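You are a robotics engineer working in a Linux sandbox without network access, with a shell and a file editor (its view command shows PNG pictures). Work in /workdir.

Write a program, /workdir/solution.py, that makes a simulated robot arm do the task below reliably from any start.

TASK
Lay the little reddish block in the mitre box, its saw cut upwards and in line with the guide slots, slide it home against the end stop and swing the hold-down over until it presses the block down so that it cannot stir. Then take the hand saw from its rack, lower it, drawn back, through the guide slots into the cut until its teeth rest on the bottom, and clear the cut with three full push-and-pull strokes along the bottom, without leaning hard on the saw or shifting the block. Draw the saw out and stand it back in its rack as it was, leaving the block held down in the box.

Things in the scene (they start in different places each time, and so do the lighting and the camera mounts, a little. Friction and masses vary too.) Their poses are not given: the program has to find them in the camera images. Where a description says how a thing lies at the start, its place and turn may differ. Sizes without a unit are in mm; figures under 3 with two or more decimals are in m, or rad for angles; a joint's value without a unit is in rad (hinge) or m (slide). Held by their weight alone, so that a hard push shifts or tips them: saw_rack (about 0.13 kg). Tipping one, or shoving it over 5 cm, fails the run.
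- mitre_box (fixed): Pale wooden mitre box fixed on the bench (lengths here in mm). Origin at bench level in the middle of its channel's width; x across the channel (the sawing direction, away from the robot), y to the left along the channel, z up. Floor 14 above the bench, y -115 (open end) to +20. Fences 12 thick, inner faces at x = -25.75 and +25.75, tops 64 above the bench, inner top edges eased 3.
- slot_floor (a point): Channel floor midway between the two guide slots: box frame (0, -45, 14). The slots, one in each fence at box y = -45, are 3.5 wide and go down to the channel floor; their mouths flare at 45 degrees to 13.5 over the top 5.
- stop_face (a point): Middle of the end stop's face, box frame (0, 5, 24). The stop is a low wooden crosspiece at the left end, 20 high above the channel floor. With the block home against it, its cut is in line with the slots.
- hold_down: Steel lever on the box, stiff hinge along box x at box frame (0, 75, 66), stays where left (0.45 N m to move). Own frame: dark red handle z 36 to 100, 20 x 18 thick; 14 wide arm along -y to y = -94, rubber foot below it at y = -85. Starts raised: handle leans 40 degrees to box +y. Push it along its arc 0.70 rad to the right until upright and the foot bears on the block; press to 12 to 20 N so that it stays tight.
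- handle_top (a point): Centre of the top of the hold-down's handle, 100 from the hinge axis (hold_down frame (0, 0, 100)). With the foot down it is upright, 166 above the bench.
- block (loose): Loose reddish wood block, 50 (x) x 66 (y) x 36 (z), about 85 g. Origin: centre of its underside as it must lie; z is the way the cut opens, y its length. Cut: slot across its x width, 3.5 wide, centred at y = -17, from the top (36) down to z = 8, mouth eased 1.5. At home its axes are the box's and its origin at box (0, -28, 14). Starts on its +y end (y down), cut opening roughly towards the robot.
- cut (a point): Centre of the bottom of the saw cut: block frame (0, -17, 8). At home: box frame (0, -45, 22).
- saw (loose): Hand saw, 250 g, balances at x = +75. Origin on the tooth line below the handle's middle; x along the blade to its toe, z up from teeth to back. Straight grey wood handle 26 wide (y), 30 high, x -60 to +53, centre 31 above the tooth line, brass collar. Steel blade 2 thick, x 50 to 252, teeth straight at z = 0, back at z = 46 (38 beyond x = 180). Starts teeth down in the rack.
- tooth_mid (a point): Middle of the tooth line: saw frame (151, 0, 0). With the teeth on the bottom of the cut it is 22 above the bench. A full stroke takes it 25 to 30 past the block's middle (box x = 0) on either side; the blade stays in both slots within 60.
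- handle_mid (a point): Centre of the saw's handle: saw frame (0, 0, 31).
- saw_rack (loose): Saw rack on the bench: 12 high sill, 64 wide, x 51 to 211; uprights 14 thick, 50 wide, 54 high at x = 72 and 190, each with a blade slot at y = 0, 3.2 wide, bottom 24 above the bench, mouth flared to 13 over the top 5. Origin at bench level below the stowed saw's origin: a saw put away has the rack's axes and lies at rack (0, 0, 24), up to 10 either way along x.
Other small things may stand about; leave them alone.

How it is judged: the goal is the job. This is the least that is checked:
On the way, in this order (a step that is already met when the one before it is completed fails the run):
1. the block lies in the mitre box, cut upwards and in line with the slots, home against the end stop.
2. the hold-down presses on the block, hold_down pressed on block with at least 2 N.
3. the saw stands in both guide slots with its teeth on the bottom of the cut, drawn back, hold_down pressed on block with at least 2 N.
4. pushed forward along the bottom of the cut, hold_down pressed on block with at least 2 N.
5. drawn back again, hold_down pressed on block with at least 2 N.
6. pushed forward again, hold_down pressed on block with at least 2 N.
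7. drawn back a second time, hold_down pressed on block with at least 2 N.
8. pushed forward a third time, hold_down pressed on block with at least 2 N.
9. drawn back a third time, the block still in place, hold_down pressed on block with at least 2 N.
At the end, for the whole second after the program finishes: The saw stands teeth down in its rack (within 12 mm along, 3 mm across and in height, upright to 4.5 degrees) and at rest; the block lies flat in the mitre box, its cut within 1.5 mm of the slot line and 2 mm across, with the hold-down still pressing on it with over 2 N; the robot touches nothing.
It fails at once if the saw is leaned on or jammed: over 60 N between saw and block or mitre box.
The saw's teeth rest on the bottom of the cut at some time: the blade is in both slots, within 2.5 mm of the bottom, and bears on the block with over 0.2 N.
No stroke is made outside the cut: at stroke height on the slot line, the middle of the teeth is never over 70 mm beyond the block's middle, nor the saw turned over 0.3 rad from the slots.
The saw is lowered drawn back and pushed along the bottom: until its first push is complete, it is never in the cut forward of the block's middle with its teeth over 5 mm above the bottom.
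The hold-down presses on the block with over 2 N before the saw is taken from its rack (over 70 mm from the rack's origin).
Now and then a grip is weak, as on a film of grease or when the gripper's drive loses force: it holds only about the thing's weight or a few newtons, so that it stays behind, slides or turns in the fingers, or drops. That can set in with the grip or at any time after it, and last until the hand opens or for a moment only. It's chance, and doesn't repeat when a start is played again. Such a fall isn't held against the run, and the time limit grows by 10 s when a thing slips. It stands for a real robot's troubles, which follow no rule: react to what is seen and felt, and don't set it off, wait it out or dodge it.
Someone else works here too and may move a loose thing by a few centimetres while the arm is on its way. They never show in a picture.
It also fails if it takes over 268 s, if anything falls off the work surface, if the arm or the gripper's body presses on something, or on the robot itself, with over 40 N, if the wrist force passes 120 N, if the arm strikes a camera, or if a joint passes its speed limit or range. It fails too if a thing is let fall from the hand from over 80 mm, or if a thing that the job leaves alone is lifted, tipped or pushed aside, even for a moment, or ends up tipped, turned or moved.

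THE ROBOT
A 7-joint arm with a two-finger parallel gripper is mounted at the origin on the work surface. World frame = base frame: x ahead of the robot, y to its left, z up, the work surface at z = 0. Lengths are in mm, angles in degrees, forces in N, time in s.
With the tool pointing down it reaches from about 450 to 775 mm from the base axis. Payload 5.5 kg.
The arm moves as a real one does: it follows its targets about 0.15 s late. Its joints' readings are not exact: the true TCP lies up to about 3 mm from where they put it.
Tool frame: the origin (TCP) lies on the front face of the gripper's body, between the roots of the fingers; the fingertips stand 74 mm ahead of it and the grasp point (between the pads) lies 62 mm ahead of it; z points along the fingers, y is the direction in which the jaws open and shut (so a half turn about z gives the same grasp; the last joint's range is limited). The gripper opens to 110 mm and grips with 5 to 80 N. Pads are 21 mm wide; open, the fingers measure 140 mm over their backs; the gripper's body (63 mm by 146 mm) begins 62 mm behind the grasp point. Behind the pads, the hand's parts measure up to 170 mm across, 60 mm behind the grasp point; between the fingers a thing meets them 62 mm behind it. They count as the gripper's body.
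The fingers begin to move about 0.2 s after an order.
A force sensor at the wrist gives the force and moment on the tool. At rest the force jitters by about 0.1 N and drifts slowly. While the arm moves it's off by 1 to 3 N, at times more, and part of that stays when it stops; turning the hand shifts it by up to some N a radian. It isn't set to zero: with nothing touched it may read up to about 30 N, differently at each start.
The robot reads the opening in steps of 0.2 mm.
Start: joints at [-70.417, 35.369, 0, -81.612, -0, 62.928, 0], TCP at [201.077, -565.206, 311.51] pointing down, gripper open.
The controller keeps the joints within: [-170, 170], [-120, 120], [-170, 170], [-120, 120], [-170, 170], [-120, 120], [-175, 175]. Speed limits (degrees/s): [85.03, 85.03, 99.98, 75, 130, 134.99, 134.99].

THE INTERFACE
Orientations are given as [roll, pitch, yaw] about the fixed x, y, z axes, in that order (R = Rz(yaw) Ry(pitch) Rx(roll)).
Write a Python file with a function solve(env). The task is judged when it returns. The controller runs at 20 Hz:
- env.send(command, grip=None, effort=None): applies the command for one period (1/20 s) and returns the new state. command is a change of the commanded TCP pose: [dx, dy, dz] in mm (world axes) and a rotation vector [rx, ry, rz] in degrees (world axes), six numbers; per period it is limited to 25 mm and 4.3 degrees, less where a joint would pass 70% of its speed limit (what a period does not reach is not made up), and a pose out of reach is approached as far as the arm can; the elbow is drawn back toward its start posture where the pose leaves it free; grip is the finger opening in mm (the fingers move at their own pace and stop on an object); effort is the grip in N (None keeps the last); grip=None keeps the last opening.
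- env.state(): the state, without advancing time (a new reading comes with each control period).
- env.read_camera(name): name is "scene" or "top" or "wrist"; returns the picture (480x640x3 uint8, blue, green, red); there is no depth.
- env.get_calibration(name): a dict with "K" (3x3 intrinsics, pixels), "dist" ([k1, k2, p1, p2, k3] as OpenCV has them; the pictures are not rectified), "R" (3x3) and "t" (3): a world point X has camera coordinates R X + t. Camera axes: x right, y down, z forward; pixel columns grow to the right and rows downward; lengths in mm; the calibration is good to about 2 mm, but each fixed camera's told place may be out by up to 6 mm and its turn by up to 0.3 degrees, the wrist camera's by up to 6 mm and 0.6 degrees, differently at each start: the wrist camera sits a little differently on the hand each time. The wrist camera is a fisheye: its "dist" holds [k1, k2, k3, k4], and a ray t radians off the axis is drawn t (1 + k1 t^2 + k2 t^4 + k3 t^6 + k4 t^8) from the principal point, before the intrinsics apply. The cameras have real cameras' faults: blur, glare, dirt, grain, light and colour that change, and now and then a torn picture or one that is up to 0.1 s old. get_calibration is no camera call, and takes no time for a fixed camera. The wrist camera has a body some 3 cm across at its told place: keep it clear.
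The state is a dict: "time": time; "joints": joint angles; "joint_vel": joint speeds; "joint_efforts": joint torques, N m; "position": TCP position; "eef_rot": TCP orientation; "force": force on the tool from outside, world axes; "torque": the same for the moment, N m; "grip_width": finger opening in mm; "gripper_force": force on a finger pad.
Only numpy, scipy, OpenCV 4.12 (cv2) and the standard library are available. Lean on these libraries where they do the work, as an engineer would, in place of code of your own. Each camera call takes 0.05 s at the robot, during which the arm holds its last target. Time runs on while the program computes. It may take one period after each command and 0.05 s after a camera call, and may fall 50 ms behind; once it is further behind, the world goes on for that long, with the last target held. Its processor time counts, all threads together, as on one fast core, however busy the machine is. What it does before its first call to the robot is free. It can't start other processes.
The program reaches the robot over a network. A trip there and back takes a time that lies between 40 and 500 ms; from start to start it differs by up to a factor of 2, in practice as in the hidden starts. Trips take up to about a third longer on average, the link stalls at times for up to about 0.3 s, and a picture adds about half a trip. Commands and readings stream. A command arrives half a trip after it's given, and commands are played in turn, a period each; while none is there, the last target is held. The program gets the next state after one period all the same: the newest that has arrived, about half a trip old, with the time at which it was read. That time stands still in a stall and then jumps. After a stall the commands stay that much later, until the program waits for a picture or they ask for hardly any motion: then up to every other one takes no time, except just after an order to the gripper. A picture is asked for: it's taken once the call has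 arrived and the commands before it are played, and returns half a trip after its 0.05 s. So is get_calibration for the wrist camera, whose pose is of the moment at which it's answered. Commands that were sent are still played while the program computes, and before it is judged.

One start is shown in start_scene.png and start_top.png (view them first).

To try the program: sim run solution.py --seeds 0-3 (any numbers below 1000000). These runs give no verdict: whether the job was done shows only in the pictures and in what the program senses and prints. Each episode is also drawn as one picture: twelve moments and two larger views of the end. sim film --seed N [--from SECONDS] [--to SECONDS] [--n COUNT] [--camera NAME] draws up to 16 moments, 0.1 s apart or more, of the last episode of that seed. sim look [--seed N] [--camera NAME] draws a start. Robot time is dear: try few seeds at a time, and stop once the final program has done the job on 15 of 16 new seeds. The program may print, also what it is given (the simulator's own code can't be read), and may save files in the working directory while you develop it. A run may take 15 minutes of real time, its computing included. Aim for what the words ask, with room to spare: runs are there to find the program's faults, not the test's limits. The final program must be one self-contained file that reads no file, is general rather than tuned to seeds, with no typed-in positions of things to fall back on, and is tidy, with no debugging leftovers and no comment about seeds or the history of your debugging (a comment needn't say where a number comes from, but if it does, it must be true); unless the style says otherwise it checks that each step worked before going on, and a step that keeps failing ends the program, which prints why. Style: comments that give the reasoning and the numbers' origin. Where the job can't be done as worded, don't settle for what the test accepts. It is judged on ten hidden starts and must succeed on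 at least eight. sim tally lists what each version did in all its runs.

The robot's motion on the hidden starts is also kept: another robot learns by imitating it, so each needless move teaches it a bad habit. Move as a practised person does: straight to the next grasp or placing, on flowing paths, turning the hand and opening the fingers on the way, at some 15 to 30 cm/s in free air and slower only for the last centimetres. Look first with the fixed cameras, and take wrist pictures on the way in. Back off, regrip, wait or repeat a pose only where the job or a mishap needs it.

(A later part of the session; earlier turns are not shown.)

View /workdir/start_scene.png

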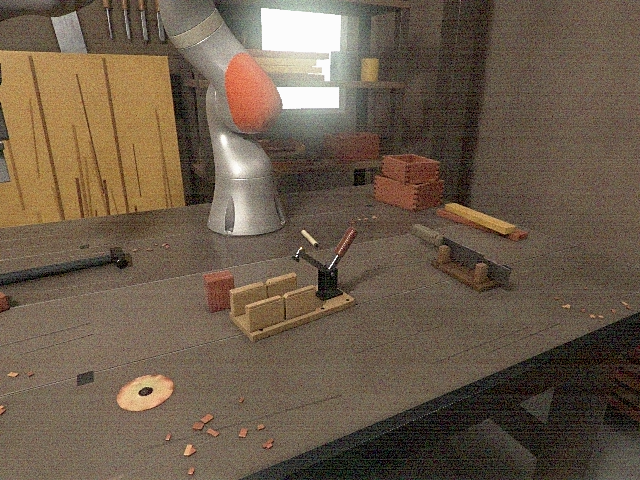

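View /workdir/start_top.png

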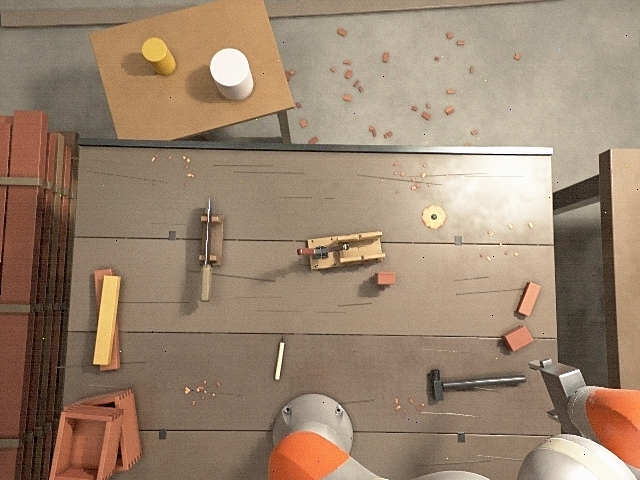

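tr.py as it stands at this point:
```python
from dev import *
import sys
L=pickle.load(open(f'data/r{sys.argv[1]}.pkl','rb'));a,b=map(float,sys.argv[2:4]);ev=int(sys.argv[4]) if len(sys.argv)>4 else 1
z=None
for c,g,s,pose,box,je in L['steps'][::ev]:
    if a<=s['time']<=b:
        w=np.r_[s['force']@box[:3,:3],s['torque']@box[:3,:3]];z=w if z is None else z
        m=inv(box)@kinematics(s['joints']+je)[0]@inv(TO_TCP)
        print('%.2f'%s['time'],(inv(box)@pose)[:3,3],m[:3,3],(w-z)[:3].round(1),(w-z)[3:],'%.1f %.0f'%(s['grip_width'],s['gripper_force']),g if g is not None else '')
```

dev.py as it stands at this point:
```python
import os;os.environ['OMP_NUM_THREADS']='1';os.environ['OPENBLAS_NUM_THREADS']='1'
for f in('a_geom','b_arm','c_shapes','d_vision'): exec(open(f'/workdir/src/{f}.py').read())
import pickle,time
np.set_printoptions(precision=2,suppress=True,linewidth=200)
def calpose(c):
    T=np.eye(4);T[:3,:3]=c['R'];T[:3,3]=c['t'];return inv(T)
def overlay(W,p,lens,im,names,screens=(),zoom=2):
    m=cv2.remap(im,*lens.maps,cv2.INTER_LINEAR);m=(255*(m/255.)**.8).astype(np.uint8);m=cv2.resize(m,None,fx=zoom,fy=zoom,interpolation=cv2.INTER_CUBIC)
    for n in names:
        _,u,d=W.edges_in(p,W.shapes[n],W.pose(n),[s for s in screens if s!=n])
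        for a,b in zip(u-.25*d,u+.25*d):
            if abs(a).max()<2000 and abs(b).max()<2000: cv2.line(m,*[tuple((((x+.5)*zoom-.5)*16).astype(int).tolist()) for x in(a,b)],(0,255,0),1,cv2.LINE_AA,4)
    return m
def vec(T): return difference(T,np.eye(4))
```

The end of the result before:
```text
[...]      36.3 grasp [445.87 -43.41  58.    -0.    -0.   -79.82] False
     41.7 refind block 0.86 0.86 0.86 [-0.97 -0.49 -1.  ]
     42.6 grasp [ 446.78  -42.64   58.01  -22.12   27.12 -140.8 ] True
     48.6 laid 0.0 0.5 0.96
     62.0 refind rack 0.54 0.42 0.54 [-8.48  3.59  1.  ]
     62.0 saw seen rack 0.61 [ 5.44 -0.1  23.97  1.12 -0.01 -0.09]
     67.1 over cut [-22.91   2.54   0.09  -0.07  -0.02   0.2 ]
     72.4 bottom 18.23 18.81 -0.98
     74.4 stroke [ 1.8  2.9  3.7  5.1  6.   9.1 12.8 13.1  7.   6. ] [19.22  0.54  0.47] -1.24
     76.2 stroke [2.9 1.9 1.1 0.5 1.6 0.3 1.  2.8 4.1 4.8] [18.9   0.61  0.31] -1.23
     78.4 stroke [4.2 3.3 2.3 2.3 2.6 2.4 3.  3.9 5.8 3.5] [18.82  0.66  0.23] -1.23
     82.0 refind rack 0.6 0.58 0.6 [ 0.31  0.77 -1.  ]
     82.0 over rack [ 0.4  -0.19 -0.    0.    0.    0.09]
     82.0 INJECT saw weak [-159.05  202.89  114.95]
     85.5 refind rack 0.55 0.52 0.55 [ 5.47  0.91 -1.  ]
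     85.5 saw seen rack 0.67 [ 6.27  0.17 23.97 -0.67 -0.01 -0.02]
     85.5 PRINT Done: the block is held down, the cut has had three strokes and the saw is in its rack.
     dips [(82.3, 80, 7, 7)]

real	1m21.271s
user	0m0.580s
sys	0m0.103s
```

```bash
cd /workdir; python3 tr.py 12 67.2 70 2; cat > t7.py <<'E'
from dev import *
R=pickle.load(open('data/r12.pkl','rb'));L=Lens(R['wrist_cal']);W=World();ims=[]
for idx,names,scr,loc,par in R['fits']:
    n,im,s=R['pics'][idx[0]]
    if n=='wrist':
        W.local,W.parent=loc,par;W.shapes['hand']=hand_shape(s['grip_width'])
        print(round(s['time']),names,vec(loc['wrist']),vec(loc['box'])[[0,1,5]],[x[5] for x in R['steps'] if x[2]['time']>s['time']+.3 or x is R['steps'][-1]][0])
        if 50<s['time']<70 and 'box' in names: ims.append(overlay(W,Picture(n,L,im),L,im,names,scr,3)[0:1100,700:2280] if s['time']>60 else overlay(W,Picture(n,L,im),L,im,names,scr,3)[500:1100,700:2280])
cv2.imwrite('pics/a.png',np.vstack(ims))
E
python3 t7.py
```

View /workdir/pics/a.png

```text
67.21 [-135.48  -45.    120.72] [-135.35  -45.07  120.86] [0. 0. 0.] [0. 0. 0.] 25.7 80 
67.29 [-138.45  -44.97  118.03] [-135.35  -45.06  120.9 ] [ 0.4 -0.3 -0. ] [-0.01 -0.01 -0.  ] 25.7 80 
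67.41 [-145.44  -44.93  111.68] [-135.37  -45.04  120.86] [ 0.2 -0.2  0. ] [-0.01 -0.04  0.01] 25.7 80 
67.50 [-153.05  -44.87  104.54] [-135.87  -45.01  120.38] [ 1.4 -0.2  0.9] [ 0.01 -0.05  0.02] 25.7 80 
67.60 [-157.48  -44.84   98.92] [-138.5   -45.01  117.93] [ 1.1 -0.3  0.3] [-0.01 -0.02  0.02] 25.7 80 
67.71 [-158.31  -44.83   95.02] [-144.08  -44.94  112.8 ] [ 1.3 -0.8  0.2] [ 0.   -0.02  0.02] 25.7 80 
67.78 [-158.31  -44.83   91.52] [-148.54  -44.93  108.65] [ 0.9 -0.  -0.8] [-0.01  0.03  0.02] 25.7 80 
67.91 [-158.31  -44.83   88.02] [-155.53  -44.95  100.89] [-0.5 -0.2 -1.1] [0.03 0.07 0.03] 25.7 80 
67.99 [-158.31  -44.83   84.52] [-157.38  -44.94   97.14] [-0.2  0.  -1. ] [0.   0.02 0.02] 25.7 80 
68.07 [-158.31  -44.83   81.02] [-157.98  -44.93   94.21] [ 0.1 -0.4 -0.6] [0.01 0.02 0.01] 25.7 80 
68.17 [-158.31  -44.83   77.37] [-158.26  -44.96   90.33] [-1.  -2.3  5.3] [-0.49 -0.3  -0.17] 25.7 80 
68.31 [-158.31  -44.85   73.07] [-158.33  -44.99   85.69] [-4.1 -3.1  9.4] [-0.56  0.12 -0.2 ] 25.7 80 
68.41 [-158.31  -44.9    68.18] [-158.44  -45.19   82.07] [-0.1 -5.6  1.8] [-1.11 -0.13 -0.45] 25.7 80 
68.51 [-158.31  -44.99   63.18] [-158.38  -45.18   78.39] [ 0.2 -6.1  2.4] [-1.15 -0.19 -0.46] 25.7 80 
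68.60 [-158.31  -45.09   58.3 ] [-158.35  -45.19   74.61] [ 0.3 -5.7  2.2] [-1.14 -0.19 -0.45] 25.7 80 
68.69 [-158.31  -45.2    55.01] [-158.34  -45.19   70.39] [ 0.  -5.   1.7] [-1.11 -0.21 -0.46] 25.7 80 
68.78 [-158.31  -45.3    54.2 ] [-158.36  -45.27   65.91] [-0.1 -5.8  1.8] [-1.05 -0.19 -0.4 ] 25.7 80 
68.78 [-158.31  -45.4    54.19] [-158.36  -45.27   65.91] [-0.1 -5.8  1.8] [-1.05 -0.19 -0.4 ] 25.7 80 
69.01 [-158.31  -45.49   54.05] [-158.41  -45.44   56.47] [ 0.6 -3.9  1.8] [-0.73 -0.17 -0.31] 25.7 80 
69.11 [-158.31  -45.57   53.91] [-158.43  -45.47   54.95] [ 0.2 -3.6  1.5] [-0.65 -0.11 -0.28] 25.7 80 
69.18 [-158.31  -45.63   53.77] [-158.43  -45.51   54.51] [ 0.1 -3.6  1.3] [-0.62 -0.12 -0.25] 25.7 80 
69.30 [-158.31  -45.68   53.63] [-158.39  -45.61   54.16] [ 0.5 -3.   0.9] [-0.48 -0.1  -0.19] 25.7 80 
69.38 [-158.31  -45.73   53.49] [-158.36  -45.68   54.02] [ 0.5 -2.2  0.7] [-0.39 -0.08 -0.14] 25.7 80 
69.50 [-158.31  -45.76   53.35] [-158.39  -45.73   53.8 ] [ 0.4 -1.7  0.7] [-0.31 -0.06 -0.11] 25.7 80 
69.59 [-158.31  -45.78   53.21] [-158.36  -45.75   53.71] [ 0.4 -1.3  0.4] [-0.24 -0.06 -0.07] 25.7 80 
69.67 [-158.31  -45.8    53.07] [-158.38  -45.79   53.56] [ 0.4 -1.1  0.2] [-0.18 -0.03 -0.05] 25.7 80 
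69.81 [-158.31  -45.81   52.93] [-158.38  -45.85   53.38] [ 0.5 -1.  -0.1] [-0.13 -0.03 -0.03] 25.7 80 
69.90 [-158.31  -45.81   52.79] [-158.4   -45.84   53.27] [ 0.5 -0.8  0. ] [-0.1  -0.03 -0.03] 25.7 80 
69.92 [-158.31  -45.82   52.65] [-158.39  -45.83   53.22] [ 0.2 -0.7 -0.1] [-0.07 -0.02 -0.03] 25.7 80 
5 ['hand'] [-68.72  22.47 -60.2  -12.5   12.58 -89.34] [516.84 151.03  -6.04] [-0.   -0.02  0.03  0.01  0.01  0.01  0.01]
5 ['block'] [-68.85  22.06 -60.44 -12.63  12.47 -89.25] [516.84 151.03  -6.04] [-0.   -0.02  0.03  0.01  0.01  0.01  0.01]
10 ['box', 'block', 'hand'] [-68.41  21.86 -60.56 -12.55  12.22 -89.33] [515.56 148.07  -5.96] [ 0.02  0.   -0.01  0.03 -0.01 -0.06  0.  ]
27 ['block'] [-68.46  21.76 -60.51 -12.6   12.21 -89.29] [515.73 148.13  -5.99] [ 0.03  0.   -0.01  0.03 -0.01 -0.08  0.01]
35 ['block'] [-68.51  21.62 -60.47 -12.67  12.18 -89.3 ] [515.99 148.21  -6.03] [ 0.04  0.   -0.    0.04 -0.01 -0.1   0.01]
42 ['block'] [-68.39  21.56 -60.58 -12.64  12.11 -89.3 ] [515.83 148.31  -6.03] [ 0.04  0.01  0.01  0.03 -0.02 -0.08  0.01]
46 ['box', 'block', 'hand'] [-68.32  21.54 -60.57 -12.63  12.08 -89.31] [515.96 148.22  -6.01] [ 0.03  0.    0.03  0.03 -0.01 -0.08  0.  ]
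56 ['box', 'lever', 'block', 'hand'] [-68.34  21.64 -60.33 -12.54  12.17 -89.21] [515.57 148.62  -5.98] [ 0.02 -0.01  0.01  0.01  0.04 -0.03  0.04]
62 ['rack', 'saw'] [-68.37  21.66 -60.35 -12.55  12.18 -89.21] [515.59 148.53  -5.98] [ 0.02 -0.02 -0.    0.01  0.04 -0.03  0.04]
67 ['box', 'saw', 'hand'] [-68.24  21.83 -60.28 -12.53  12.18 -89.31] [515.68 148.61  -5.93] [ 0.01 -0.01 -0.    0.    0.07 -0.02  0.06]
82 ['rack', 'saw', 'hand'] [-68.26  21.8  -60.26 -12.54  12.18 -89.31] [515.67 148.61  -5.93] [ 0.01 -0.01 -0.    0.    0.06 -0.02  0.06]
85 ['rack', 'saw'] [-68.26  21.81 -60.27 -12.55  12.19 -89.31] [515.71 148.54  -5.94] [ 0.01 -0.01 -0.    0.    0.06 -0.02  0.06]
```

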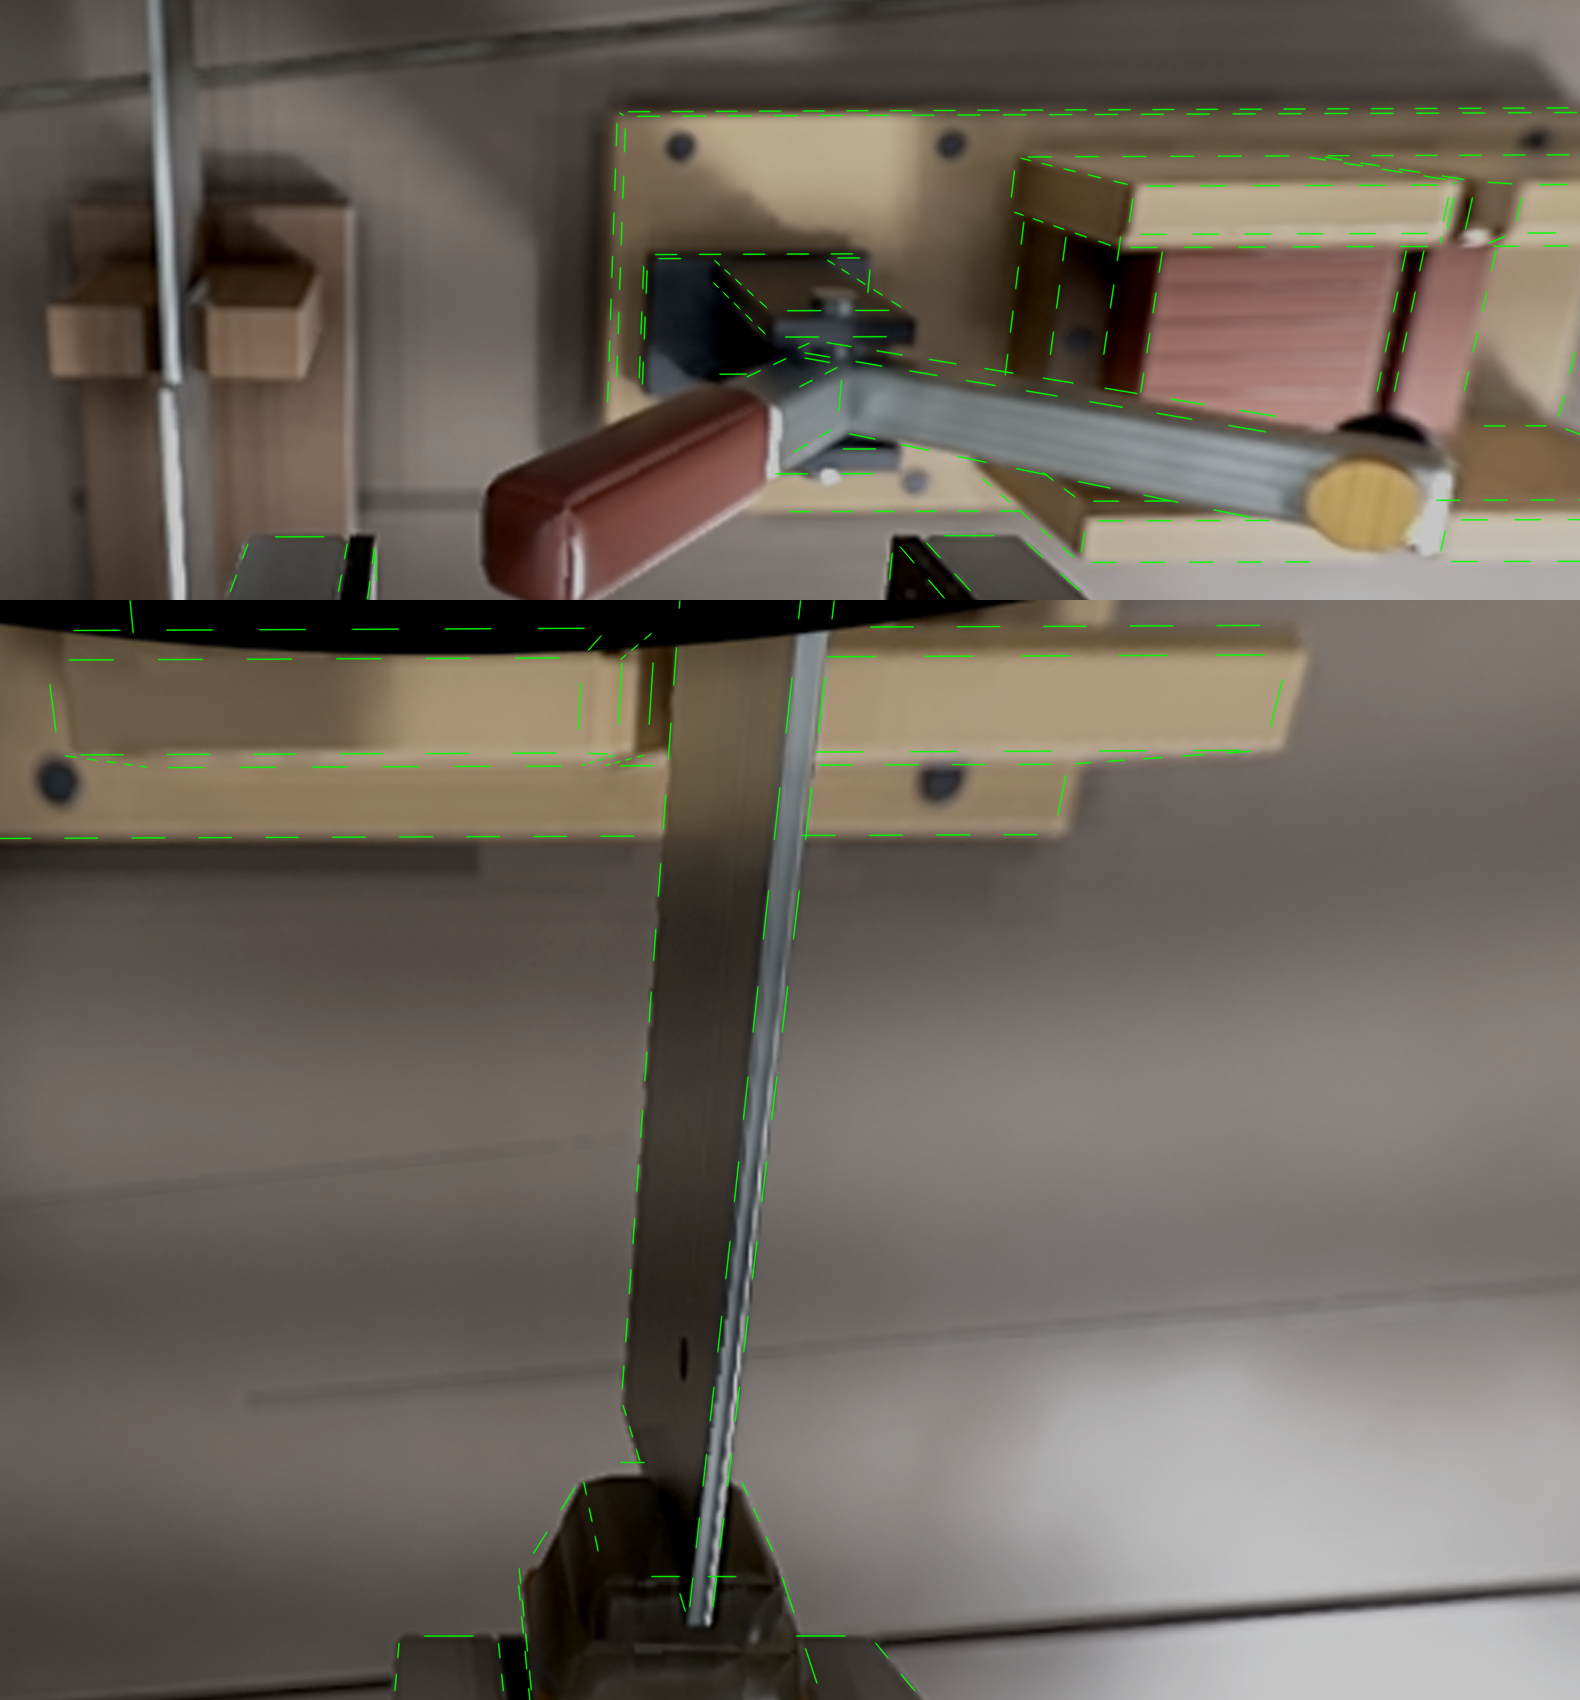

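```bash
cd /workdir && wc -l src/*.py && cat src/a_geom.py src/b_arm.py src/c_shapes.py
```

```bash
cd /workdir && cat src/d_vision.py
```

```bash
cd /workdir && cat src/e_job.py src/h_main.py; cat go.py harness.py
```

```bash
cd /workdir && cat src/f_block.py
```

```bash
cd /workdir && cat src/g_saw.py
```

```text
   59 src/a_geom.py
  206 src/b_arm.py
  105 src/c_shapes.py
  269 src/d_vision.py
  186 src/e_job.py
  376 src/f_block.py
  353 src/g_saw.py
   27 src/h_main.py
 1581 total
import itertools

import cv2
import numpy as np
from scipy.spatial import ConvexHull
from scipy.spatial.transform import Rotation

cv2.setNumThreads(1)  # the time of all threads is charged, so more of them gain nothing

# ---------------------------------------------------------------- poses (4x4; mm and degrees)

X, Y, Z = np.eye(3)


def shift(x=0.0, y=0.0, z=0.0):
    T = np.eye(4)
    T[:3, 3] = x, y, z
    return T


def turn(rotvec):
    T = np.eye(4)
    T[:3, :3] = cv2.Rodrigues(np.radians(np.asarray(rotvec, float)))[0]
    return T


def twist(v):
    """Pose from a shift and a rotation vector, six numbers."""
    return shift(*v[:3]) @ turn(v[3:])


def yaw_of(v):
    return np.degrees(np.arctan2(v[1], v[0]))


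def inv(T):
    return np.linalg.inv(T)


def apply(T, points):
    return np.asarray(points, float) @ T[:3, :3].T + T[:3, 3]


def difference(A, B):
    """Shift and rotation vector, in world axes, that take pose B to pose A."""
    rotvec = Rotation.from_matrix(A[:3, :3] @ B[:3, :3].T).as_rotvec(degrees=True)
    return np.r_[A[:3, 3] - B[:3, 3], rotvec]


def moved(T, v):
    """The pose that differs from T by v: the reverse of difference()."""
    out = turn(v[3:]) @ T
    out[:3, 3] = T[:3, 3] + v[:3]
    return out


def norm(v, **kw):
    return np.linalg.norm(v, axis=-1, **kw)


# ---------------------------------------------------------------- the arm

PERIOD = 0.05
GRASP = 62.0  # from the TCP to the grasp point
# Link lengths of a KUKA iiwa 14; the last one makes the model agree with the reported TCP.
LINKS = (360.0, 0.0, 420.0, 0.0, 400.0, 0.0, 209.5)
AXES = np.array([Z, Y, Z, -Y, Z, Y, Z])
JOINT_RANGE = np.array([170, 120, 170, 120, 170, 120, 175.0])
JOINT_SPEED = np.array([85, 85, 100, 75, 130, 135, 135.0])


def kinematics(q):
    """TCP pose, and its Jacobian in mm and degrees per degree."""
    T, origins, axes = np.eye(4), [], []
    for angle, axis, link in zip(q, AXES, LINKS):
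        origins.append(T[:3, 3])
        axes.append(T[:3, :3] @ axis)
        T = T @ turn(angle * axis) @ shift(z=link)
    linear = np.radians(np.cross(axes, T[:3, 3] - origins))
    return T, np.hstack([linear, axes]).T


def joints_for(T, q):
    """Joints that give the TCP pose T, which is near that of q. Like the controller's, the step
    is the shortest one plus a pull on the elbow; it only serves to foresee joint speeds."""
    for pull in (0.04, 0.0):
        now, J = kinematics(q)
        pseudo = J.T @ np.linalg.inv(J @ J.T + 1e-3 * np.eye(6))
        elbow = -pull * q[2] * np.eye(7)[2]
        q = q + np.clip(pseudo @ (difference(T, now) - J @ elbow) + elbow, -15, 15)
    return q


# A "hand pose" has the tool's axes and the grasp point for its origin.
DOWN = turn(180 * Y)  # fingers down, jaws along y, the wrist camera on the +x side
TO_TCP = shift(z=-GRASP)


def wrist_of(hand):
    """The middle of the wrist, from the shoulder."""
    return apply(hand, -(GRASP + LINKS[6]) * Z) - LINKS[0] * Z


def coordinates(hand):
    """Place, tilt (a level rotation vector) and heading of a hand pose. The heading is kept
    within half a turn of the arm's, so that moves between them never wind up the last joint."""
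    axis = np.cross(-Z, hand[:3, 2])
    tilt = axis / (norm(axis) + 1e-12) * np.degrees(np.arctan2(norm(axis), -hand[2, 2]))
    arm = yaw_of(wrist_of(hand))
    heading = arm + (yaw_of(-(turn(-tilt) @ hand)[:3, 0]) - arm + 180) % 360 - 180
    return np.r_[hand[:3, 3], tilt[:2], heading]


def from_coordinates(c):
    return twist([*c[:5], 0]) @ turn(c[5] * Z) @ DOWN


def within_reach(hand):
    """The elbow's limit is met with the wrist 410 from the shoulder; at 820 the arm is straight."""
    wrist = wrist_of(hand)
    return 426 < norm(wrist) < 808 and abs(coordinates(hand)[5] - yaw_of(wrist)) < 150


class Mishap(Exception):
    """A step did not work. The message says what was seen or felt."""


class GivingUp(Exception):
    """The job cannot go on. The message says why."""


class Arm:
    """Moves the hand in true world coordinates, making up for the joint errors found so far."""

    def __init__(self, env, world):
        self.env, self.world = env, world
        self.states = [env.state()]
        self.target = kinematics(self.state["joints"])[0]  # of the TCP, as the controller has it
        self.pose = self.measured()  # the commanded hand pose
        self.zero = np.zeros(6)
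        self.way_out = []  # legs that free the hand; they are joined to the start of the next move

    @property
    def state(self):
        return self.states[-1]

    @property
    def opening(self):
        return self.state["grip_width"]

    def measured(self):
        return kinematics(self.state["joints"] + self.world.joint_error)[0] @ inv(TO_TCP)

    def wrench(self, periods=2):
        """Force and moment since the last tare(), in world axes."""
        return np.mean([np.r_[s["force"], s["torque"]] for s in self.states[-periods:]], axis=0) - self.zero

    def acceleration(self):
        """Of the TCP in mm/s2, over the last 0.1 s, which is about how the force sensor lags."""
        now = self.state
        then = next(s for s in reversed(self.states) if s["time"] < now["time"] - 0.08)
        v, u = (kinematics(s["joints"])[1][:3] @ s["joint_vel"] for s in (now, then))
        return (v - u) / (now["time"] - then["time"])

    def tare(self):
        self.zero = self.zero + self.wrench(3)

    def step(self, pose, grip=None, effort=None):
        read = kinematics(self.state["joints"])[0]
        target = read @ inv(self.measured() @ TO_TCP) @ pose @ TO_TCP
        self.states.append(self.env.send(difference(target, self.target), grip=grip, effort=effort))
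        self.target, self.pose = target, pose

    def hold(self, periods):
        for _ in range(periods):
            self.step(self.pose)

    def settle(self):
        """Hold until the hand is read to move at under 12 mm/s. That news is a network trip old,
        so by then the hand is at rest."""
        self.hold(4)
        for _ in range(30):
            J = kinematics(self.state["joints"])[1]
            if norm(J @ self.state["joint_vel"] * (1, 1, 1, 3, 3, 3)) < 12:
                return
            self.hold(1)

    def resync(self):
        """At rest in free air: take up a new joint error, and any motion the controller cut off."""
        read = kinematics(self.state["joints"])[0]
        if norm(difference(read, self.target) * (1, 1, 1, 4, 4, 4)) > 0.8:
            self.target = read
        self.pose = self.measured() @ TO_TCP @ inv(read) @ self.target @ inv(TO_TCP)

    def route(self, legs, blend):
        """Hand poses, one a period, along legs of (pose, mm/s), slowed where a joint needs it.
        Averaging over blend seconds rounds the corners and eases the start and the stop."""
        knots, times, q = [coordinates(self.pose)], [0.0], np.array(self.state["joints"])
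        for pose, speed in legs:
            change = coordinates(pose) - knots[-1]
            length, angle = norm(change[:3]), norm(change[3:])
            n = int(max(length / 15, angle / 5)) + 1
            for _ in range(n):
                knots.append(knots[-1] + change / n)
                q, before = joints_for(from_coordinates(knots[-1]) @ TO_TCP, q), q
                # The controller cuts off at 86 degrees/s and at 70% of a joint's speed limit.
                times.append(times[-1] + max(length / n / speed, angle / n / 75, 1e-6,
                                             np.max(np.abs(q - before) / (0.55 * JOINT_SPEED))))
        window = np.hanning(round(blend / PERIOD) + 2)[1:-1]
        ticks = PERIOD * np.arange(2 - len(window), np.ceil(times[-1] / PERIOD) + len(window))
        path = [np.convolve(np.interp(ticks, times, column), window / window.sum(), "valid")
                for column in np.transpose(knots)]
        return [from_coordinates(c) for c in np.transpose(path)]

    def move(self, *legs, blend=0.45, grip=None, watch=None):
        """Follow the legs, setting the fingers half way. watch() may stop it with a Mishap."""
        poses, self.way_out = self.route([*self.way_out, *legs], blend), []
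        for i, pose in enumerate(poses):
            self.step(pose, grip if i == len(poses) // 2 else None)
            if watch:
                watch()

    def guard(self):
        """A watch for moves that should meet no more than the few N of the sensor's errors."""
        if norm(self.wrench()[:3]) > 15:
            raise Mishap("the hand met something unexpected")

    def press(self, pose_at, against, force, enough, limit):
        """Creep along pose_at(mm) until the push against the direction is enough; return the mm.

        Force readings come up to 0.6 s after the command, and the arm gives some 11 N per mm
        (both measured). So the advance within any 0.6 s is kept to what, even at 14 N/mm,
        would only just bring the push up to force.
        """
        travel = [0.0] * 12
        while travel[-1] < limit and len(travel) < 400:
            felt = -self.wrench()[:3] @ against
            if felt > enough:
                return travel[-1]
            allowed = (force - felt) / 14
            travel.append(travel[-1] + np.clip(allowed - (travel[-1] - travel[-12]), 0, allowed / 10))
            self.step(pose_at(travel[-1]))
        return None

    def close(self, effort):
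        """Close the fingers until they stop, and return the opening."""
        self.step(self.pose, 0, effort)
        for k in range(50):
            self.hold(1)
            before, now = self.states[-3], self.state
            still = now["time"] > before["time"] + 0.06 and abs(now["grip_width"] - before["grip_width"]) < 0.3
            if still and (now["gripper_force"] > 0.6 * effort or k > 24):
                break
        return self.opening

    def open(self, opening):
        """Open the fingers, waiting only until they have left the thing."""
        clear = min(self.opening + 3, opening - 1)
        self.step(self.pose, opening)
        for _ in range(40):
            if self.opening > clear:
                return
            self.hold(1)
        raise Mishap("the fingers do not open")


# ---------------------------------------------------------------- shapes
# Sizes are from the task's description, except those marked "measured" (in wrist pictures).


def cuboid(x, y, z):
    return np.array(list(itertools.product(x, y, z)), float)


class Shape:
    """A union of convex solids, with its edges cut into short pieces to look for in pictures."""

    def __init__(self, solids, piece=10.0, bulk=(), rounded=False):
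        """Solids in bulk are known only roughly: they hide and obstruct but give no edges.
        A rounded shape's blunt edges show only where they make its outline."""
        self.solids = (*solids, *bulk)
        self.planes = [np.unique(ConvexHull(c).equations.round(6), axis=0) for c in self.solids]
        mids, spans, normals = [], [], []
        for corners in solids:
            hull = ConvexHull(corners)
            for i, k in np.argwhere(hull.neighbors > np.arange(hull.nsimplex)[:, None]):
                pair = hull.equations[[i, hull.neighbors[i, k]], :3]
                a, b = corners[hull.simplices[i, [k - 1, k - 2]]]
                if pair[0] @ pair[1] < 0.95 and norm(b - a) > 5.0:
                    n = max(1, round(norm(b - a) / piece))
                    mids += [a + (b - a) * (j + 0.5) / n for j in range(n)]
                    spans += [(b - a) / n] * n
                    normals += [pair] * n
        mids, spans, normals = np.array(mids), np.array(spans), np.array(normals)
        # Where a face runs on flush into another solid, or is buried in it, no edge shows.
        n1, n2 = normals[:, 0], normals[:, 1]
        cos = np.sum(n1 * n2, axis=1, keepdims=True)
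        past1, past2, outside = (self.distance(mids + d) < 0 for d in (
            n2 - (cos + 0.1) * n1, n1 - (cos + 0.1) * n2, 0.3 * (n1 + n2)))
        real = ~(past1 | past2) | (outside & ~(past1 & past2))
        self.mids, self.spans, self.normals = mids[real], spans[real], normals[real]
        self.blunt = rounded & (cos[real, 0] > 0.5)

    def distance(self, points):
        """Distance from the shape (too small near corners, negative inside)."""
        return np.min([(points @ p[:, :3].T + p[:, 3]).max(axis=-1) for p in self.planes], axis=0)

    def hides(self, points, eye):
        hidden = np.zeros(len(points), bool)
        for p in self.planes:
            height = p[:, :3] @ points.T + p[:, 3:] + 0.05  # shrunk, not to hide its own edges
            rate = p[:, :3] @ (eye - points).T + 1e-9
            t = -height / rate
            hidden |= (np.where(rate < 0, t, 0).max(axis=0, initial=0)
                       < np.where(rate > 0, t, 1).min(axis=0, initial=1))
        return hidden


def fence_half(side, end, slot):
    """The part of a fence between one end and the slot, with its eased edge and flared mouth."""
    back = np.sign(end - slot)
    inner, outer = 25.75 * side, 37.75 * side
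    return np.vstack([cuboid((inner, outer), (end, slot), (14, 59)),
                      cuboid((inner, outer), (end, slot + 2 * back), (61,)),
                      cuboid((inner + 3 * side, outer), (end, slot + 5 * back), (64,))])


def upright_half(x, side):
    return np.vstack([cuboid((x - 7, x + 7), (1.6 * side, 25 * side), (12, 49)),
                      cuboid((x - 7, x + 7), (6.5 * side, 25 * side), (54,))])


def handle_section(x, half_width, half_height, bevel):
    return np.vstack([cuboid((x,), (-w, w), (31 - h, 31 + h)) for w, h in (
        (half_width, half_height - bevel), (half_width - bevel, half_height))])


def hand_shape(opening):
    """Fingers and pads, and the body as far as it cuts off the wrist camera's view; measured."""
    solids = []
    for side in (-1, 1):
        face, root, back = side * (opening / 2 + np.array([-0.2, 2.9, 14.2]))
        solids += [cuboid((-10.5, 10.5), (root, back), (0, 74)),
                   cuboid((-10.2, 10.2), (face, root), (47.6, 73.7))]
    return Shape(solids, 8.0, bulk=[cuboid((-23.5, 23.5), (-85, 85), (-45, 0))])


BOX = Shape([cuboid((-47, 47), (-115, 107.3), (0, 14)),  # base plate, measured
             cuboid((-25.75, 25.75), (5, 16.5), (14, 34)),  # end stop; its thickness is measured
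             cuboid((-16, 16), (52, 102), (14, 19)),  # foot of the hinge's bracket, measured
             *[cuboid((11 * s, 16 * s), (62.5, 87.5), (19, 71)) for s in (-1, 1)],  # its cheeks, too
             *[fence_half(s, *y) for s in (-1, 1) for y in ((-115, -46.75), (20, -43.25))]])
LEVER = Shape([cuboid((-6, 6), (-5, 5), (4, 36)),  # shank, measured
               cuboid((-7, 7), (-94, 5), (-6, 4))],  # the arm's height is measured
              bulk=[cuboid((-10, 10), (-9, 9), (36, 100)),
                    cuboid((-9, 9), (-94, -76), (-16, 12))])  # foot and its screw, roughly
BLOCK = Shape([cuboid((-25, 25), (-33, 33), (0, 8)),
               cuboid((-25, 25), (-33, -18.75), (8, 36)),
               cuboid((-25, 25), (-15.25, 33), (8, 36))], piece=8.0)
UNCUT_BLOCK = Shape([cuboid((-25, 25), (-33, 33), (0, 36))], piece=5.0)
SAW_SOLIDS = [np.vstack([handle_section(-58, 13, 15, 3), handle_section(39, 13, 15, 3),
                         handle_section(52, 8, 11, 3)]),  # the handle's rounding is measured,
              cuboid((34.8, 37), (-13.7, 13.7), (15.3, 46.7)),  # and so is the brass collar
              cuboid((50, 180), (-1, 1), (0, 46)), cuboid((180, 252), (-1, 1), (0, 38))]
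RACK_SOLIDS = [cuboid((51, 211), (-32, 32), (0, 12)),
               *[upright_half(x, s) for x in (72, 190) for s in (-1, 1)]]
STOWED = shift(z=24)  # the saw in the rack's frame
SAW, RACK = Shape(SAW_SOLIDS, piece=6.0, rounded=True), Shape(RACK_SOLIDS, piece=8.0)
FULL_RACK = Shape(RACK_SOLIDS + [apply(STOWED, s) for s in SAW_SOLIDS], rounded=True)
```

```text

# ---------------------------------------------------------------- pictures


def grid(radius, step, dimensions=2):
    """Offsets on a square (level) or cubic grid."""
    ticks = step * np.arange(-(radius // step), radius // step + 1)
    return np.stack(np.meshgrid(ticks, ticks, ticks if dimensions == 3 else [0.0]), -1).reshape(-1, 3)


def swivelled(pose, point, angles, axis=Z):
    """The pose turned by each of the angles about a world axis through one of its own points."""
    centre = apply(pose, point)
    return [shift(*centre) @ turn(angle * axis) @ shift(*-centre) @ pose for angle in angles]


def best(scored):
    return max(scored, key=lambda item: item[0])


class Lens:
    """Turns a camera's pictures into those of a pinhole camera."""

    def __init__(self, calibration):
        K, dist = np.array(calibration["K"], float), np.array(calibration["dist"], float)
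        self.K = K.copy()
        if len(dist) == 4:  # straightened out, the fisheye's picture needs a larger frame
            self.K[:2, 2] += 60, 50
            self.maps = cv2.fisheye.initUndistortRectifyMap(K, dist, np.eye(3), self.K, (760, 540), cv2.CV_32FC1)
        else:
            self.maps = cv2.initUndistortRectifyMap(K, dist, None, self.K, (640, 480), cv2.CV_32FC1)
        filled = cv2.remap(np.ones((480, 640), np.uint8), *self.maps, cv2.INTER_NEAREST)
        self.valid = cv2.erode(filled, np.ones((13, 13), np.uint8), borderValue=0)


def sample(image, pixels, how=cv2.INTER_LINEAR):
    return cv2.remap(image, pixels.astype(np.float32), None, how)


class Picture:
    """A straightened picture and its edges, which change less with the light than colours do."""

    def __init__(self, camera, lens, image):
        self.camera, self.K, self.valid = camera, lens.K, lens.valid
        image = cv2.remap(image, *lens.maps, cv2.INTER_LINEAR, borderMode=cv2.BORDER_REPLICATE)
        # Hue counts three times as much as lightness, because shadows' edges have little of it.
        lab = cv2.transform(cv2.cvtColor(image, cv2.COLOR_BGR2Lab).astype(np.float32), np.diag([1.0, 3, 3]))
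        self.lab = cv2.GaussianBlur(lab, (5, 5), 0.8)
        gx, gy = (cv2.Sobel(self.lab, -1, *d, scale=1 / 8) for d in ((1, 0), (0, 1)))
        xx, yy, xy = (cv2.transform(a, np.ones((1, 3))) for a in (gx * gx, gy * gy, gx * gy))
        self.grain = float(np.median((xx + yy)[::4, ::4]))
        # Edge directions as doubled angles (so either side may be the brighter), of a length
        # that nears 1 once an edge stands clear of the grain.
        scale = 1 / (xx + yy + 6 * self.grain + 4)
        self.edges = cv2.merge([(xx - yy) * scale, 2 * xy * scale])
        self.spread_edges = cv2.GaussianBlur(self.edges, (0, 0), 2.2 if camera == "wrist" else 1.3)

    def shows(self, pixels):
        column, row = np.clip(pixels, 0, np.array(self.valid.shape[::-1]) - 1).astype(int).T
        return self.valid[row, column] > 0


# ---------------------------------------------------------------- what is known of the scene

FRAMES = ("scene", "top", "hand", "wrist", "box", "lever", "block", "rack", "saw")
RESTING = (10, 10, 0.1, 0.05, 0.05, 5)  # doubt about a thing found lying on a level surface


class World:
    """Poses of cameras and things and the joints' reading errors, all in one Kalman filter.

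    The cameras' mounts and the arm are each out by several mm, while block and blade have
    0.75 mm of play. Fitting all the errors together to the edges of known shapes, the
    gripper's own among them, ties the things to the hand far better than that.
    """

    def __init__(self):
        self.local, self.parent = {"hand": np.eye(4)}, {"hand": None}
        self.shapes = {"box": BOX, "lever": LEVER, "block": BLOCK, "rack": RACK, "saw": SAW}
        self.slot = {name: slice(7 + 6 * i, 13 + 6 * i) for i, name in enumerate(FRAMES)}
        self.joint_error = np.zeros(7)
        self.cov = np.eye(7 + 6 * len(FRAMES))
        self.cov[:7, :7] *= 0.1 ** 2  # 0.1 degree a joint makes some 2 mm at the TCP

    def put(self, name, pose, doubt, parent=None):
        """Start afresh with a pose in its parent's frame and standard deviations in its own."""
        self.local[name], self.parent[name] = pose, parent
        s = self.slot[name]
        self.cov[s, :] = self.cov[:, s] = 0
        self.cov[s, s] = np.diag(np.square(doubt))

    def lay(self, name, pose, doubt=RESTING):
        """As put(), for a thing lying free, with the doubt given in world axes."""
        self.put(name, pose, doubt)
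        s, R = self.slot[name], np.kron(np.eye(2), pose[:3, :3])
        self.cov[s, s] = R.T @ self.cov[s, s] @ R

    def set_hand(self, joints, opening):
        pose, self.jacobian = kinematics(joints + self.joint_error)
        self.put("hand", pose, [0.25] * 3 + [0.04] * 3)  # what fixed joint errors don't explain
        self.shapes["hand"] = hand_shape(opening)

    def pose(self, name):
        parent = self.parent[name]
        return self.pose(parent) @ self.local[name] if parent else self.local[name]

    def projection(self, picture):
        return picture.K @ inv(self.pose(picture.camera))[:3]

    def project(self, picture, points):
        P = self.projection(picture)
        h = points @ P[:, :3].T + P[:, 3]
        return h[..., :2] / np.maximum(h[..., 2:], 1.0)

    def edges_in(self, picture, shape, pose, screens=(), every=1):
        """The edge pieces that face the camera and are not hidden by the things named in screens:
        their middles in the world and in the picture, and their spans in the picture."""
        eye = self.pose(picture.camera)[:3, 3]
        own_eye = apply(inv(pose), eye)
        facing = np.einsum("nkc,nc->nk", shape.normals, own_eye - shape.mids) > 0
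        i = np.flatnonzero(facing.any(axis=1) & ~(shape.blunt & facing.all(axis=1)))[::every]
        i = i[~shape.hides(shape.mids[i], own_eye)]
        for name in screens:
            back = inv(self.pose(name))
            i = i[~self.shapes[name].hides(apply(back @ pose, shape.mids[i]), apply(back, eye))]
        points = apply(pose, shape.mids[i])
        half = shape.spans[i] @ pose[:3, :3].T / 2
        start, middle, end = self.project(picture, np.stack([points - half, points, points + half]))
        return points, middle, end - start

    def silhouette(self, picture, shape, pose):
        mask = np.zeros_like(picture.valid)
        for corners in shape.solids:
            cv2.fillConvexPoly(mask, cv2.convexHull(np.int32(self.project(picture, apply(pose, corners)) + 0.5)), 1)
        return mask

    def blank(self, picture, name):
        """Wipe a thing's own edges from the picture, so that searches cannot lock on to them."""
        mask = cv2.dilate(self.silhouette(picture, self.shapes[name], self.pose(name)), np.ones((5, 5))) > 0
        picture.edges[mask] = picture.spread_edges[mask] = 0

    def redness(self, picture, block):
        """The correlation of the block's silhouette with red, within 70 mm of it in the picture."""
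        middle = apply(block, 18 * Z)
        radius = 70 * picture.K[0, 0] / norm(middle - self.pose(picture.camera)[:3, 3])
        pixels = (self.project(picture, middle) + grid(radius, radius / 30)[:, :2])[None]
        inside, hidden = (sample(self.silhouette(picture, *thing), pixels, cv2.INTER_NEAREST)[0]
                          for thing in ((UNCUT_BLOCK, block), (self.shapes["hand"], self.pose("hand"))))
        seen = picture.shows(pixels[0]) & (hidden == 0)
        light, red, yellow = (sample(picture.lab, pixels)[0, seen] - (0, 384, 384)).T
        if not 10 < inside[seen].sum() < seen.sum():
            return 0.0
        return np.nan_to_num(np.corrcoef(inside[seen], (red - 0.2 * yellow) / (light + 40))[0, 1])

    def match(self, picture, shape, pose, offsets, screens=(), coarse=False):
        """How well the shape's edges lie on the picture's (-1 to 1), for each offset of the pose."""
        points, pixels, spans = self.edges_in(picture, shape, pose, screens, 3 if coarse else 1)
        if not coarse:
            points, spans = points[picture.shows(pixels)], spans[picture.shows(pixels)]
        if len(points) < 5:
            return np.zeros(len(offsets))
        P = self.projection(picture)
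        h, dh = np.float32(points @ P[:, :3].T + P[:, 3]), np.float32(offsets @ P[:, :3].T)
        u, v, w = (dh[:, [k]] + h[:, k] for k in range(3))
        found = cv2.remap(picture.spread_edges if coarse else picture.edges, u / w, v / w,
                          cv2.INTER_NEAREST if coarse else cv2.INTER_LINEAR)
        angle = 2 * np.arctan2(spans[:, 0], -spans[:, 1])
        wanted = np.c_[np.cos(angle), np.sin(angle)] * norm(spans, keepdims=True) / norm(spans).sum()
        return found.reshape(len(offsets), -1) @ np.float32(wanted.ravel())

    def best_match(self, pictures, shape, poses, offsets=np.zeros((1, 3)), **how):
        """The best (score, pose) among the poses, each shifted by each of the offsets."""
        found = []
        for pose in poses:
            scores = np.mean([self.match(p, shape, pose, offsets, **how) for p in pictures], axis=0)
            found.append((scores.max(), shift(*offsets[scores.argmax()]) @ pose))
        return best(found)

    def cut_evidence(self, picture, block):
        """Positive if a dark line shows where this pose of the block has its cut, else negative."""
        eye, evidence = self.pose(picture.camera)[:3, 3], 0.0
        for normal, a, b in ((Z, (-20, -17, 36), (20, -17, 36)), (X, (25, -17, 10), (25, -17, 34)),
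                             (-X, (-25, -17, 10), (-25, -17, 34))):
            line = apply(block, np.linspace(a, b, 9))
            if (eye - line[4]) @ block[:3, :3] @ normal > 0.25 * norm(eye - line[4]):
                pixels = self.project(picture, np.stack([line + d * block[:3, 1] for d in (-7, -1, 0, 1, 7)]))
                seen = picture.shows(pixels[2])
                for name in ("hand", "box", "lever"):
                    back = inv(self.pose(name))
                    seen &= ~self.shapes[name].hides(apply(back, line), apply(back, eye))
                light = sample(picture.lab, pixels)[..., 0] + 5
                darker = 1 - light[1:4].min(axis=0) / light[[0, 4]].min(axis=0)
                evidence += np.sum((np.clip(darker, 0, 0.2) - 0.1)[seen])
        return evidence

    def measure(self, picture, name, screens, reach):
        """For each visible edge piece: how the filter's state moves it across the picture, its
        standard deviation, and the offsets and weights of the three strongest edges near it."""
        points, pixels, spans = self.edges_in(picture, self.shapes[name], self.pose(name),
                                              [s for s in screens if s != name])
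        keep = picture.shows(pixels) & (norm(spans) > 1.5)
        if not keep.any():
            return None
        points, pixels, spans = points[keep], pixels[keep], spans[keep]
        across = spans[:, ::-1] * (1, -1) / norm(spans, keepdims=True)
        steps = np.arange(-reach - 2, reach + 3)
        line = pixels[:, None] + steps[:, None] * across[:, None]
        profile = np.mean([sample(picture.lab, line + t * spans[:, None])
                           for t in np.linspace(-0.4, 0.4, 5)], axis=0)
        slope = norm(profile[:, 2:] - profile[:, :-2]) / 2
        left, here, right = slope[:, :-2], slope[:, 1:-1], slope[:, 2:]
        peak = (here > left) & (here >= right)
        weight = peak * here ** 2 / (here ** 2 + 3 * picture.grain + 16)
        offset = steps[2:-2] + peak * 0.5 * (right - left) / np.maximum(2 * here - left - right, 1e-6)
        top = np.argsort(-weight, axis=1)[:, :3]

        P = self.projection(picture)
        depth = points @ P[2, :3] + P[2, 3]
        gain = (across @ P[:2, :3] - np.sum(across * pixels, axis=1)[:, None] * P[2, :3]) / depth[:, None]
        H = np.zeros((len(points), len(self.cov)))
        for frame, sign in ((name, 1), (picture.camera, -1)):
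            while frame:
                T = self.pose(frame)
                rows = sign * np.c_[gain, np.radians(np.cross(points - T[:3, 3], gain))]
                H[:, self.slot[frame]] += rows @ np.kron(np.eye(2), T[:3, :3])
                if frame == "hand":
                    H[:, :7] += rows @ self.jacobian
                frame = self.parent[frame]
        # Generous, since the pieces of one edge share their errors: a pixel, and 0.6 mm of shape.
        sigma = np.hypot(1.0, 0.6 * norm(gain))
        return H, sigma, np.take_along_axis(offset, top, 1), np.take_along_axis(weight, top, 1)

    def fit(self, pictures, names, screens=(), reach=5, starts=None):
        """Update the filter from the named things' edges, which must lie within reach (pixels)
        of where they are thought to be, or of the poses in starts.

        Which picture edge belongs to a piece is left open at first and decided gradually, so
        that grain lines and shadows lose out against the edges that agree with each other.
        """
        prior, total = np.linalg.inv(self.cov), np.zeros(len(self.cov))
        for name, pose in (starts or {}).items():
            jump = inv(self.pose(name)) @ pose
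            total[self.slot[name]] = difference(jump, np.eye(4))
            self.local[name] = self.local[name] @ jump
        for radius, widths in ((reach, np.geomspace(reach / 1.5, 1.2, 6)), (3, (1.2, 1.0, 0.8, 0.8))):
            found = [m for p in pictures for n in names if (m := self.measure(p, n, screens, radius))]
            if not found:
                return
            H, sigma, offset, weight = (np.concatenate(part) for part in zip(*found))
            step = np.zeros(len(self.cov))
            for width in widths:
                share = weight * np.exp(-0.5 * ((offset - (H @ step)[:, None]) / width) ** 2) + 1e-9
                target = (share * offset).sum(axis=1) / share.sum(axis=1)
                trust = share.sum(axis=1) / (share.sum(axis=1) + 0.3) / sigma ** 2
                information = prior + (H.T * trust) @ H
                step = np.linalg.solve(information, H.T @ (trust * target) - prior @ total)
            total += step
            self.joint_error = self.joint_error + step[:7]
            for name in self.local:
                self.local[name] = self.local[name] @ twist(step[self.slot[name]])
            self.cov = np.linalg.inv(information)

    def find_wrist_mount(self, picture):
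        """The gripper is so near the camera that 6 mm are some 30 pixels: search before fitting."""
        hand = seen = self.pose("hand")
        for offsets, coarse in ((grid(7, 0.7, 3), True), (grid(1.2, 0.3, 3), False)):
            _, seen = self.best_match([picture], self.shapes["hand"], [seen], offsets, coarse=coarse)
        self.fit([picture], ["hand"], starts={"wrist": hand @ inv(seen) @ self.pose("wrist")})
```

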